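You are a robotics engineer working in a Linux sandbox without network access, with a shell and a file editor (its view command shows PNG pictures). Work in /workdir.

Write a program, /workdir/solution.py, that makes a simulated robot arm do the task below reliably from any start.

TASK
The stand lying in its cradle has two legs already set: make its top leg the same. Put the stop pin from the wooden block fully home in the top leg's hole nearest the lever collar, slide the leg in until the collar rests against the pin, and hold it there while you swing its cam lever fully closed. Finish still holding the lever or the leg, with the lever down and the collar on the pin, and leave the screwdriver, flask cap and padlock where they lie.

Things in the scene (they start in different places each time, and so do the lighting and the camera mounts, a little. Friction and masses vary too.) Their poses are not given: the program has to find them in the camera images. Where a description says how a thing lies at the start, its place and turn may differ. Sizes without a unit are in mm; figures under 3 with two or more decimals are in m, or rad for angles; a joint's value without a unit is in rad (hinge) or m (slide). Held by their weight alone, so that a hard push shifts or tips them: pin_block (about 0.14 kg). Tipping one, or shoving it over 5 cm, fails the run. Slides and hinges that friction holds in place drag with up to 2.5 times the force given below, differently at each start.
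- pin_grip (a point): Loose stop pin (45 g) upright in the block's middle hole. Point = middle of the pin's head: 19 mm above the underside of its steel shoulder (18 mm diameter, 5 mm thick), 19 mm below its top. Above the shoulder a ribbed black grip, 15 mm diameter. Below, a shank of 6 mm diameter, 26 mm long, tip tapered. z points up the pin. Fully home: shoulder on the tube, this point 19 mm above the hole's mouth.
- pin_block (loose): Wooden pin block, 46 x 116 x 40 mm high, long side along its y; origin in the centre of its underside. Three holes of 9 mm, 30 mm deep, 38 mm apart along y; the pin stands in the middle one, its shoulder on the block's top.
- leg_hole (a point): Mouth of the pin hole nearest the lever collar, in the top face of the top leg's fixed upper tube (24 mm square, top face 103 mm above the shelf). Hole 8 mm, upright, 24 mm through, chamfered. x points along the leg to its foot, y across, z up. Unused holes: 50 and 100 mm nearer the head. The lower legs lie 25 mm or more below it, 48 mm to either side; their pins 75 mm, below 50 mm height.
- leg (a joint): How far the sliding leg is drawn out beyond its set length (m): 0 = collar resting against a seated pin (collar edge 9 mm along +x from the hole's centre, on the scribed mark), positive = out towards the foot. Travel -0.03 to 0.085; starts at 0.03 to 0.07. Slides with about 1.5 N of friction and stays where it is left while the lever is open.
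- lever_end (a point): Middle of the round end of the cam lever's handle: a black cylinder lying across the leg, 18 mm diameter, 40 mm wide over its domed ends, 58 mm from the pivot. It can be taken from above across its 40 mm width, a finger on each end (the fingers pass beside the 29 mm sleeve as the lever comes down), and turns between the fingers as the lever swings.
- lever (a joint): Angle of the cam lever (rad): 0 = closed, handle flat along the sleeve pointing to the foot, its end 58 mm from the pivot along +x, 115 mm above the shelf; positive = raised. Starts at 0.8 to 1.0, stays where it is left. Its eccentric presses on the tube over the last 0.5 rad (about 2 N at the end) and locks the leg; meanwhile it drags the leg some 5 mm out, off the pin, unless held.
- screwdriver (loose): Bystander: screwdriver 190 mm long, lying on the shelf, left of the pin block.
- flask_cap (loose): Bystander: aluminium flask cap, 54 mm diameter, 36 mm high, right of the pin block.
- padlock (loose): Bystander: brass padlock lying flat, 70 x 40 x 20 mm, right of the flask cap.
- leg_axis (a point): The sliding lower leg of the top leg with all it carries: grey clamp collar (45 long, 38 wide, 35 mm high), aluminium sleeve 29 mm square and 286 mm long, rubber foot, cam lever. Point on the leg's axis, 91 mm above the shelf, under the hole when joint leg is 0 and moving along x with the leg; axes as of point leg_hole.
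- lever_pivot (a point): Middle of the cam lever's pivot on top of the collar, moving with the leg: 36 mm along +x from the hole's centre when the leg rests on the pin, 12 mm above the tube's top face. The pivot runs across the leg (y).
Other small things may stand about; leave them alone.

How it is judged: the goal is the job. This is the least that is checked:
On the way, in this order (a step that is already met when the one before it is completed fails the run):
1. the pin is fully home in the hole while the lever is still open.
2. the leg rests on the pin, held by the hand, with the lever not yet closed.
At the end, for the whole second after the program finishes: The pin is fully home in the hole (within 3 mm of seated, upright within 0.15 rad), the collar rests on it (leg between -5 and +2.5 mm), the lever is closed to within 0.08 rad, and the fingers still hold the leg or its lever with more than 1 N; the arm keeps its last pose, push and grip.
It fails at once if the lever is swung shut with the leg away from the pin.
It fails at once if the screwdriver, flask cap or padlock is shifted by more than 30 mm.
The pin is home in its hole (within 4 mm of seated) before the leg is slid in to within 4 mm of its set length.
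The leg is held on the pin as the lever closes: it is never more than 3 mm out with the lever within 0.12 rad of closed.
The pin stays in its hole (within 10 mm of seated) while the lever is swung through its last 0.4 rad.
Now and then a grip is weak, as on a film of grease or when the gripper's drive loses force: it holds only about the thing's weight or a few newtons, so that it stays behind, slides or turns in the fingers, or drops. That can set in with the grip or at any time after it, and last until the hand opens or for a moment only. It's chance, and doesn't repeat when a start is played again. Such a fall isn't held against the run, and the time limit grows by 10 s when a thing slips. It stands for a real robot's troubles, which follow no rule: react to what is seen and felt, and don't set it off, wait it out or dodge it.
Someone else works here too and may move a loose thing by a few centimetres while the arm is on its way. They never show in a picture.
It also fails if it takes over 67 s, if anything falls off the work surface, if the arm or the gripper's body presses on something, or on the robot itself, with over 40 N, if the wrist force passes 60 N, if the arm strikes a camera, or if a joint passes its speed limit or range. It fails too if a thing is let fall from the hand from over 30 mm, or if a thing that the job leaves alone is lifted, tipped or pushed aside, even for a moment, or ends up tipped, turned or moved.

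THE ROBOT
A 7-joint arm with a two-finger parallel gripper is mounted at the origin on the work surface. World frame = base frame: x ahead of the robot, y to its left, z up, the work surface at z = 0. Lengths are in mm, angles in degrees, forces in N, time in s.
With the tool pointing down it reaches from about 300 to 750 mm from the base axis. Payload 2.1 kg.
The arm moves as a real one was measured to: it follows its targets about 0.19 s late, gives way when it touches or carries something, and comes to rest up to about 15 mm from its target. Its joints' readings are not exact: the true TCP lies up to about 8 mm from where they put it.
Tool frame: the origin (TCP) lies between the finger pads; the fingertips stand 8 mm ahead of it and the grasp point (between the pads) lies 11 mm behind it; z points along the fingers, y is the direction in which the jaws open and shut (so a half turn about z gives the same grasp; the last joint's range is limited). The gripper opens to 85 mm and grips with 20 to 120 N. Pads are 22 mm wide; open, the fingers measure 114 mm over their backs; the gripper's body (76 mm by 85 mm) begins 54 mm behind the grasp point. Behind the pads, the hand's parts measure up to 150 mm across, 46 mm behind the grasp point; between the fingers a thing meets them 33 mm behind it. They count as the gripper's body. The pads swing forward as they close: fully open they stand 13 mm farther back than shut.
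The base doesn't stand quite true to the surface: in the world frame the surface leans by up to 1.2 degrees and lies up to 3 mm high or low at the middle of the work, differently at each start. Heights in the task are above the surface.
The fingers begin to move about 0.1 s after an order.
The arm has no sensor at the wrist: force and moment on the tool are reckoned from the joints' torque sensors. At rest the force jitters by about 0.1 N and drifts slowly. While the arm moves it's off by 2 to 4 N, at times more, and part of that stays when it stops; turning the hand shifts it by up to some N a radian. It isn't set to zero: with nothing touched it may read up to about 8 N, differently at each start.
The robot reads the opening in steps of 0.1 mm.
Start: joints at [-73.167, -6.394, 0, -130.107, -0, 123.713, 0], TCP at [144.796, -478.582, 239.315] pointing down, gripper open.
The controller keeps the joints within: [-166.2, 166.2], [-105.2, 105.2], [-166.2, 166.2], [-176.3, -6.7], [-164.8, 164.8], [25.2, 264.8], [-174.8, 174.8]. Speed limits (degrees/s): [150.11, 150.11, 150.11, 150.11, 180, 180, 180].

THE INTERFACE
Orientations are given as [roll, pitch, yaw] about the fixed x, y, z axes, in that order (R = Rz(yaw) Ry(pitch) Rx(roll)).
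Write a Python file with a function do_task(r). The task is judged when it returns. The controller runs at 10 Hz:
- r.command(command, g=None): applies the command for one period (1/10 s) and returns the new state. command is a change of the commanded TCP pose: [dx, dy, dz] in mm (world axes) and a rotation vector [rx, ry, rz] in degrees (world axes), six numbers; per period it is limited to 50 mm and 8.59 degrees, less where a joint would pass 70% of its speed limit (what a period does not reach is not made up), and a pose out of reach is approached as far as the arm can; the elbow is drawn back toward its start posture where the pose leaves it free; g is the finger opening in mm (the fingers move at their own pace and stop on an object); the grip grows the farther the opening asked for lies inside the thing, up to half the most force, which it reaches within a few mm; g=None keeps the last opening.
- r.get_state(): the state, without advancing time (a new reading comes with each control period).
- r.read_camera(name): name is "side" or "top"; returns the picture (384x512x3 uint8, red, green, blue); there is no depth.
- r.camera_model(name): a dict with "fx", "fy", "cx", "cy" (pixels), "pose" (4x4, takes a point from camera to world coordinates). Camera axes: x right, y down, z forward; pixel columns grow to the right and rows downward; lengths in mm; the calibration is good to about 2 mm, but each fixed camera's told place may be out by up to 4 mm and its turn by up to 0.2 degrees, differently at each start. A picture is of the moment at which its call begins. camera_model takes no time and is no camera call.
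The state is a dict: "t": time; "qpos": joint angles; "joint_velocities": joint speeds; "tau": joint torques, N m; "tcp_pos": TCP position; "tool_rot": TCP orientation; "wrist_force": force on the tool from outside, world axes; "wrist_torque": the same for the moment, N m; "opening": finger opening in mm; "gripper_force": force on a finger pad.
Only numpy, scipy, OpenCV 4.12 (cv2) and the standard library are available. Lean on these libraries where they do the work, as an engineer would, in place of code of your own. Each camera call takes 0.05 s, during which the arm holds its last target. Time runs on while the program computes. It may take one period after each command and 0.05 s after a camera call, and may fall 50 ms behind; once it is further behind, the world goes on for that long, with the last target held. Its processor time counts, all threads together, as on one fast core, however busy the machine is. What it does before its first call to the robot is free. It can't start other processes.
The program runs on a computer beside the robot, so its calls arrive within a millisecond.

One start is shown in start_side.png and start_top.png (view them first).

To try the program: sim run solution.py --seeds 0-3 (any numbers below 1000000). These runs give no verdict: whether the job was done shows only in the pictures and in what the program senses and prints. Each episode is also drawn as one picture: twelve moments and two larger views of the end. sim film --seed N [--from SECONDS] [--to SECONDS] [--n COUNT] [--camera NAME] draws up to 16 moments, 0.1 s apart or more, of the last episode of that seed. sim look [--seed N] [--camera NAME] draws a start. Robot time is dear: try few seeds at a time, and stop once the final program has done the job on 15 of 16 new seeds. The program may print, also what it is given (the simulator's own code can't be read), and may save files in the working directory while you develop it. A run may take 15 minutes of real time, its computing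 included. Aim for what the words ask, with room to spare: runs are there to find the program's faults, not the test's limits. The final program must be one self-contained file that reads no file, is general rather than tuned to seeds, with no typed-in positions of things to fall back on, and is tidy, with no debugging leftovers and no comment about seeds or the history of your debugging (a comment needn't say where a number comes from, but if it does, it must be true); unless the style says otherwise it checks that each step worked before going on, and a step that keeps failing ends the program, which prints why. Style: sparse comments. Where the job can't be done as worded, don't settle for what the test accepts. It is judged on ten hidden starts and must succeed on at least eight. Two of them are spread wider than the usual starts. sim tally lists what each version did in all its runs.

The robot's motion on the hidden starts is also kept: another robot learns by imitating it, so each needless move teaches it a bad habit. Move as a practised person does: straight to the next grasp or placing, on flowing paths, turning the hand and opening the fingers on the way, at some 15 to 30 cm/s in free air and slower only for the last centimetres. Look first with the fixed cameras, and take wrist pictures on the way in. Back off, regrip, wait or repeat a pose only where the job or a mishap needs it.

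View /workdir/start_side.png

View /workdir/start_top.png

```bash
cd /workdir; ls -la; sim --help; sim run --help; sim look --help; sim film --help; python3 -V; nproc
```

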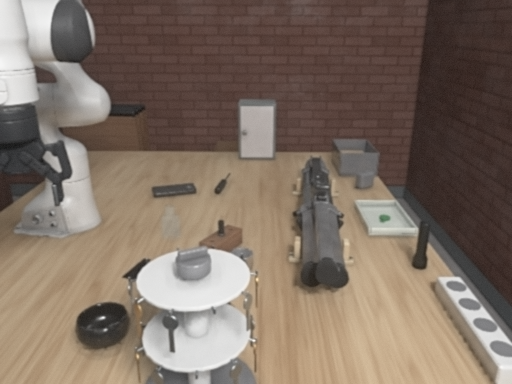

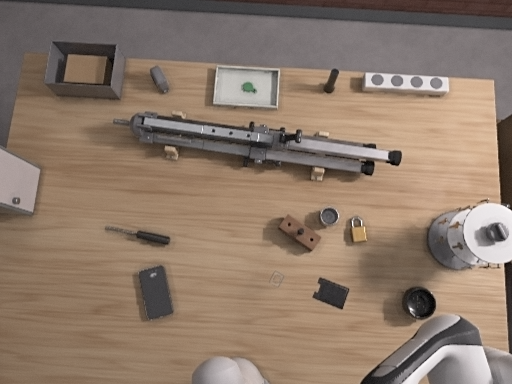

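```text
total 508
drwxr-xr-x  3 agent agent   4096 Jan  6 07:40 .
drwxr-xr-x 23 root  root    4096 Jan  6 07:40 ..
drwxr-xr-x  2 agent agent   4096 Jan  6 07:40 pics
-rw-r--r--  1 agent agent 250423 Jan  1  1970 start_side.png
-rw-r--r--  1 agent agent 253349 Jan  1  1970 start_top.png
usage: sim [-h] {run,look,film,tally} ...

positional arguments:
  {run,look,film,tally}

options:
  -h, --help            show this help message and exit
usage: sim run [-h] [--seeds SEEDS] [--film] program

positional arguments:
  program

options:
  -h, --help     show this help message and exit
  --seeds SEEDS
  --film
usage: sim look [-h] [--seed SEED] [--camera CAMERA]

options:
  -h, --help       show this help message and exit
  --seed SEED
  --camera CAMERA
usage: sim film [-h] [--seed SEED] [--from START] [--to STOP] [--n N]
                [--camera CAMERA]

options:
  -h, --help       show this help message and exit
  --seed SEED
  --from START
  --to STOP
  --n N
  --camera CAMERA
Python 3.13.15
4
```

```bash
cd /workdir; mkdir -p dev data; cat > dev/grab.py <<'E'
import numpy as np, cv2, pickle, os, time
def do_task(r):
    s=r.get_state()
    d={'s':s}
    for n in ('top','side'):
        d[n]=[r.read_camera(n) for _ in range(3)]
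        d[n+'_m']=r.camera_model(n)
    k=len([f for f in os.listdir('data') if f.startswith('g')])
    import hashlib
    h=hashlib.md5(np.asarray(d['top_m']['pose']).tobytes()).hexdigest()[:6]
    pickle.dump(d,open(f'data/g_{h}.pkl','wb'))
    print(h,s); print(d['top_m'],d['side_m'])
E
sim run dev/grab.py --seeds 0-1; ls data pics; sim look --seed 2; sim tally
```

```text
seed 0: ran (1.6 s)
  peaks (forces smoothed over 0.04 s; joint_speed as a share of its limit): {'wrist_N': 0.06, 'joint_speed': 0.0}
  printed:
    98a326 {'t': 0.0, 'qpos': array([-7.31668586e+01, -6.42469711e+00,  1.17798916e-03, -1.30223386e+02,
           -2.52390519e-06,  1.23714599e+02,  2.81161486e-04]), 'joint_velocities': array([-0.20610116, -0.04600542, -0.15166254,  0.02062636,  0.0834419 ,
            0.31336799, -0.01454723]), 'tau': array([ -1.36739709, -27.95969425,  -1.41065761,  24.66617622,
             0.35961858,   2.97122332,   0.17754641]), 'tcp_pos': array([ 144.57589252, -477.82488633,  238.66516788]), 'tool_rot': array([ 1.79999866e+02,  8.40905347e-02, -7.31659680e+01]), 'wrist_force': array([ 2.00960065,  1.53711906, -2.42633953]), 'wrist_torque': array([ 0.25489722, -0.22760068,  0.06651035]), 'gripper_force': 0.0, 'opening': 85.34400000000001}
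    {'fx': 428.7579294950908, 'fy': 428.7579294950908, 'cx': 257.628810338589, 'cy': 190.94310614765803, 'pose': array([[ 2.35158595e-02, -9.76714288e-01,  2.13251505e-01,
             2.78059948e+02],
           [-9.99697081e-01, -2.14243187e-02,  1.21138553e-02,
            -6.12260935e+01],
           [-7.26300729e-03, -2.13471775e-01, -9.76922233e-01,
             1.24872283e+03],
           [ 0.00000000e+00,  0.00000000e+00,  0.00000000e+00,
             1.00000000e+00]])} {'fx': 442.28868418544687, 'fy': 442.28868418544687, 'cx': 260.9760700526786, 'cy': 184.73013868656236, 'pose': array([[ 9.99113508e-01, -2.64228994e-02,  3.27723862e-02,
             4.91550407e+02],
           [-4.00762072e-02, -3.58664846e-01,  9.32605718e-01,
            -1.12361331e+03],
           [-1.28878443e-02, -9.33092363e-01, -3.59405822e-01,
             5.33918776e+02],
           [ 0.00000000e+00,  0.00000000e+00,  0.00000000e+00,
             1.00000000e+00]])}
seed 1: ran (1.6 s)
  peaks (forces smoothed over 0.04 s; joint_speed as a share of its limit): {'wrist_N': 0.04, 'joint_speed': 0.0}
  printed:
    73b089 {'t': 0.0, 'qpos': array([-7.31666788e+01, -6.42483633e+00,  3.45214713e-05, -1.30223878e+02,
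            4.60992458e-05,  1.23715176e+02, -6.52198517e-05]), 'joint_velocities': array([-0.17220289, -0.00959788,  0.22599781,  0.1905448 ,  0.13219785,
            0.12608658,  0.00742755]), 'tau': array([  1.09393434, -27.28019376,   1.10005238,  22.71243495,
             0.75028379,   2.21515725,   0.07149332]), 'tcp_pos': array([ 144.56808646, -477.82661521,  238.66338052]), 'tool_rot': array([-1.79999965e+02,  8.38651881e-02, -7.31666049e+01]), 'wrist_force': array([-0.41352894, -3.12331136, -0.67039709]), 'wrist_torque': array([-0.024388  ,  0.00583798, -0.03401899]), 'gripper_force': 0.0, 'opening': 85.34400000000001}
    {'fx': 428.7579294950908, 'fy': 428.7579294950908, 'cx': 257.628810338589, 'cy': 190.94310614765803, 'pose': array([[-1.14115133e-01, -9.72405855e-01,  2.03481177e-01,
             2.99849052e+02],
           [-9.93463138e-01,  1.11086243e-01, -2.62838331e-02,
            -2.60561923e+01],
           [ 2.95459381e-03, -2.05150432e-01, -9.78725994e-01,
             1.23336878e+03],
           [ 0.00000000e+00,  0.00000000e+00,  0.00000000e+00,
             1.00000000e+00]])} {'fx': 442.28868418544687, 'fy': 442.28868418544687, 'cx': 260.9760700526786, 'cy': 184.73013868656236, 'pose': array([[ 9.99703777e-01, -2.42915441e-02, -1.50977198e-03,
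             5.16719484e+02],
           [-7.24570687e-03, -3.56264974e-01,  9.34356874e-01,
            -1.11936957e+03],
           [-2.32348501e-02, -9.34069156e-01, -3.56335450e-01,
             5.40121583e+02],
           [ 0.00000000e+00,  0.00000000e+00,  0.00000000e+00,
             1.00000000e+00]])}
2 run
data:
g_73b089.pkl
g_98a326.pkl

pics:
picture: /workdir/pics/look_1.png
version 1, dev/grab.py: 2 runs, on seeds 0-1; peak wrist force 0 N, highest fall 0 mm, largest shift of a thing to be left alone 0 mm
The program as it stands hasn't run.
```

View /workdir/pics/look_1.png

```bash
cd /workdir; cat > dev/show.py <<'E'
import pickle,cv2,numpy as np,sys,glob
for f in glob.glob('data/g_*.pkl'):
    d=pickle.load(open(f,'rb'))
    a=[np.array(x,float) for x in d['top']]
    print(f,np.std(a[0]-a[1]))
    t=cv2.resize(d['top'][0][60:300,80:440],None,fx=4,fy=4,interpolation=cv2.INTER_CUBIC)
    s=cv2.resize(d['side'][0][110:330,80:440],None,fx=4,fy=4,interpolation=cv2.INTER_CUBIC)
    cv2.imwrite(f[:-4]+'.png',np.vstack([t,s])[...,::-1])
E
python3 dev/show.py; python3 -c "
import cv2;print(cv2.imread('pics/look_1.png').shape)"
```

View /workdir/data/g_98a326.png

View /workdir/data/g_73b089.png

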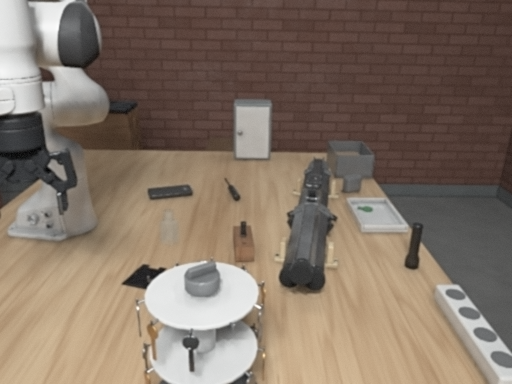

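```text
data/g_73b089.pkl 2.2869329284209052
data/g_98a326.pkl 2.2207938439358754
(384, 512, 3)
```

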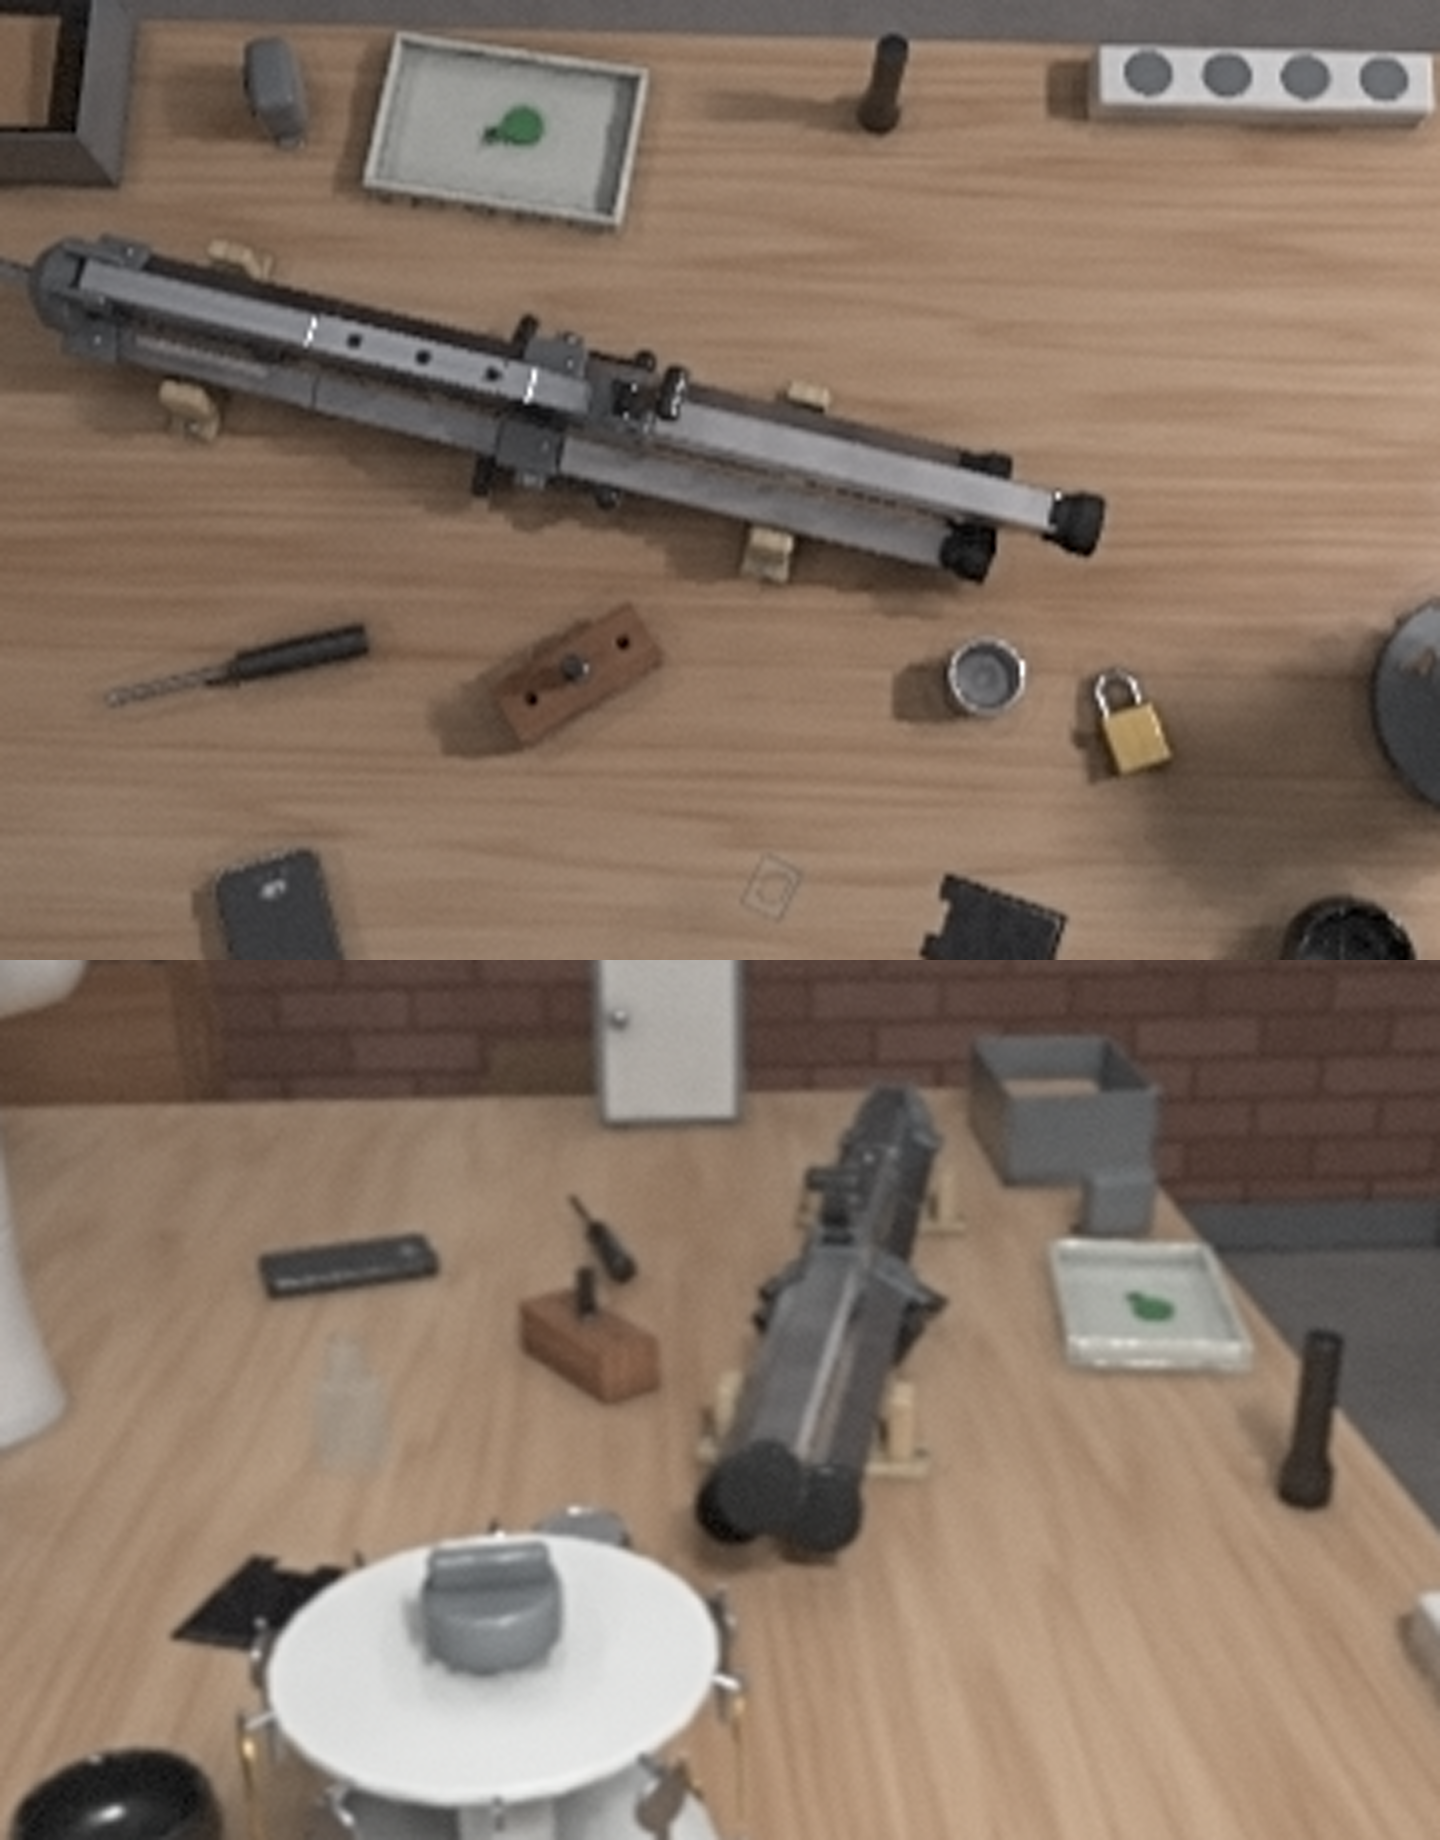

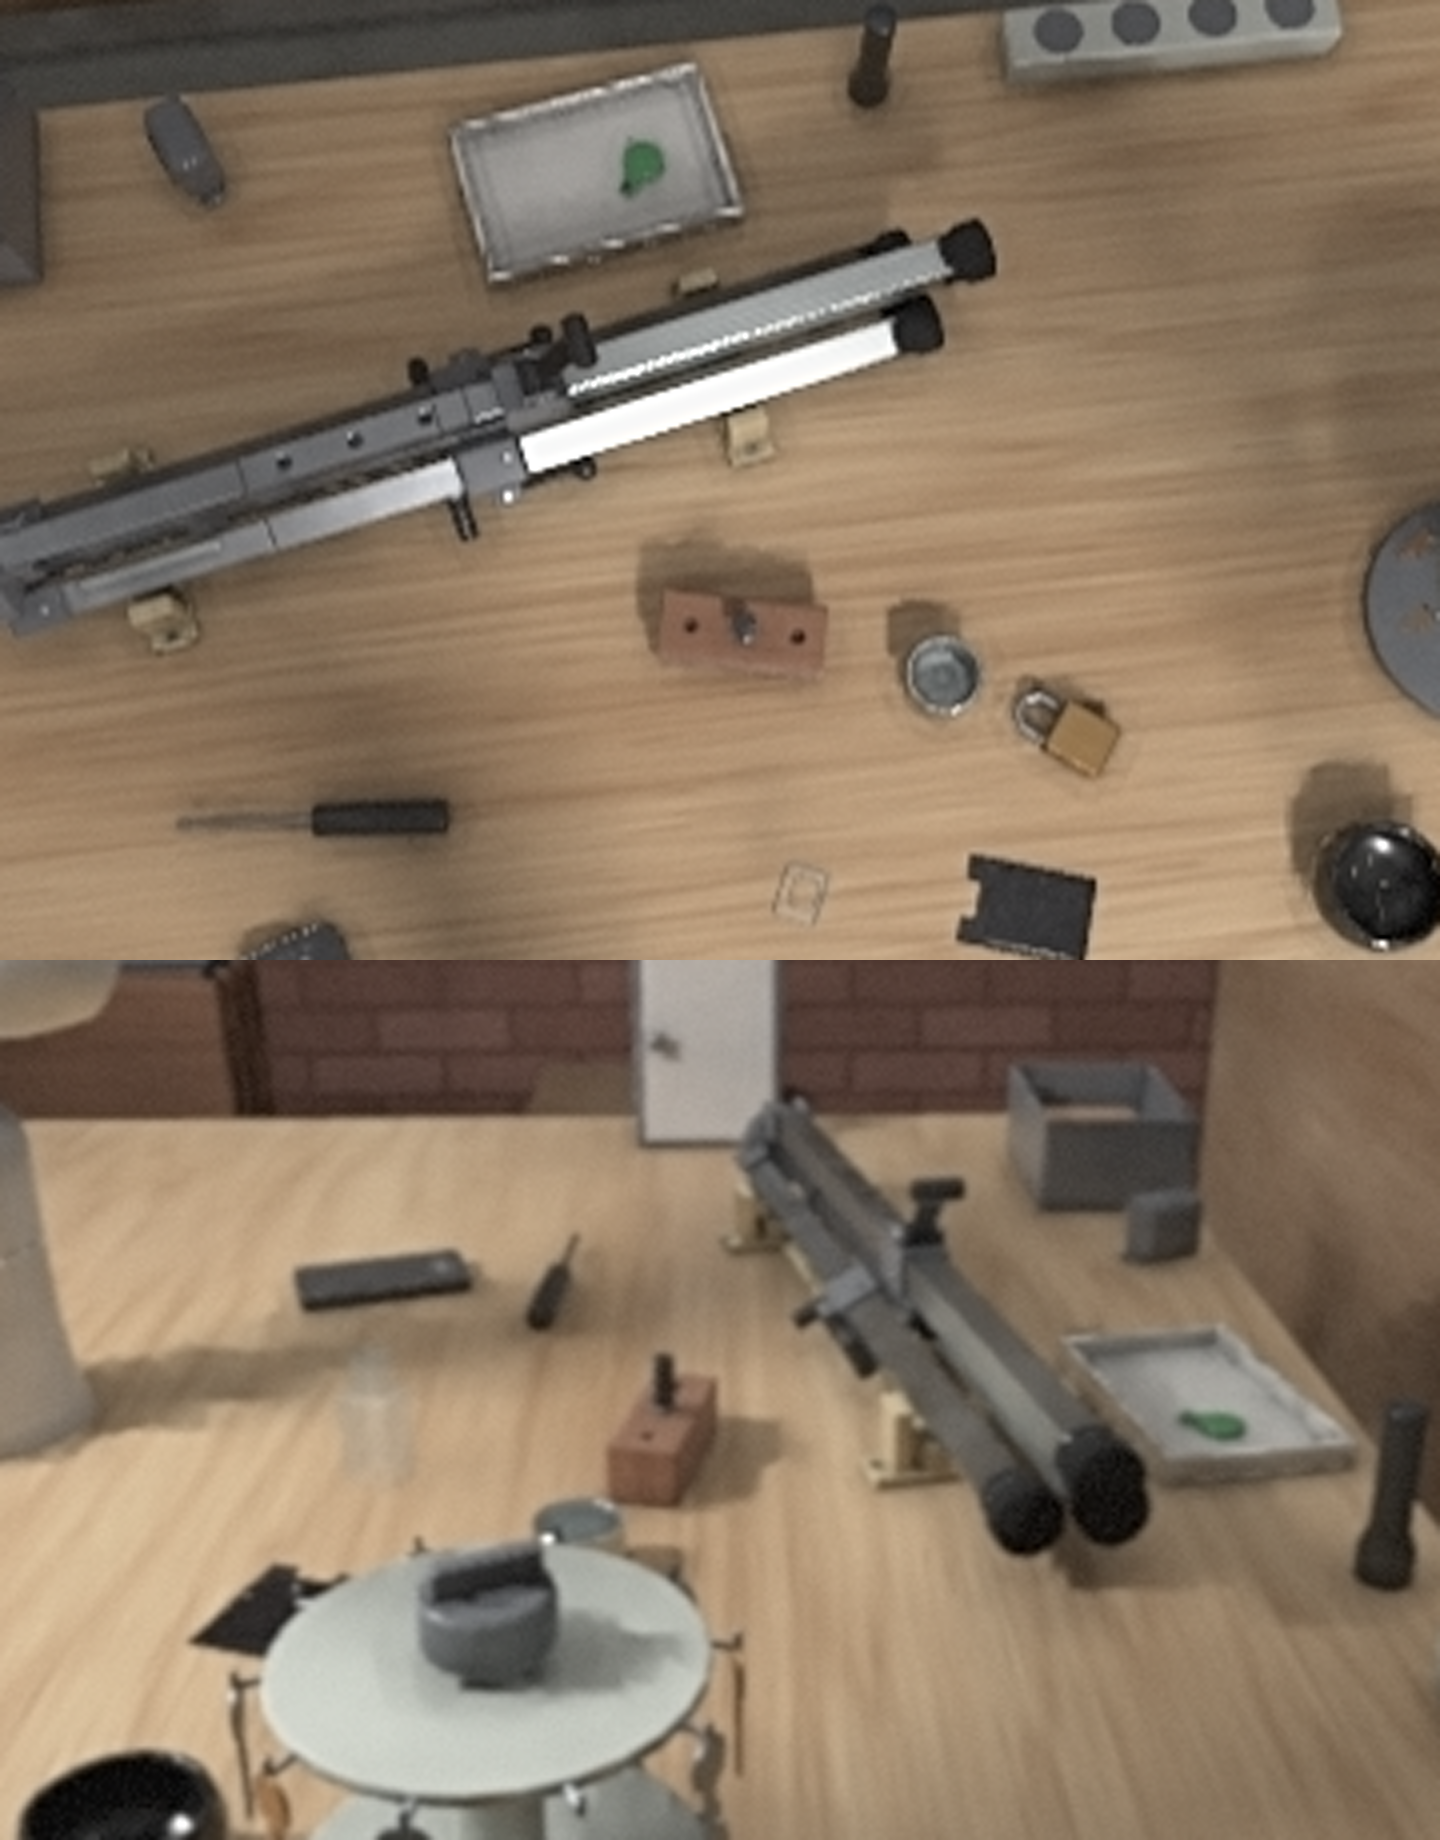

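```bash
cd /workdir; mkdir -p looks; for s in $(seq 2 25); do for c in top side; do p=$(sim look --seed $s --camera $c | awk '{print $2}'); mv $p looks/${c}_$s.png; done; done
python3 -c "
import cv2,numpy as np
for c,sl in (('top',(slice(50,320),slice(60,460))),('side',(slice(80,350),slice(60,460)))):
    im=[cv2.imread(f'looks/{c}_{s}.png')[sl] for s in range(2,26)]
    cv2.imwrite(f'data/m_{c}.png',np.vstack([np.hstack(im[i:i+4]) for i in range(0,24,4)]))
"
```

View /workdir/data/m_top.png

View /workdir/data/m_side.png

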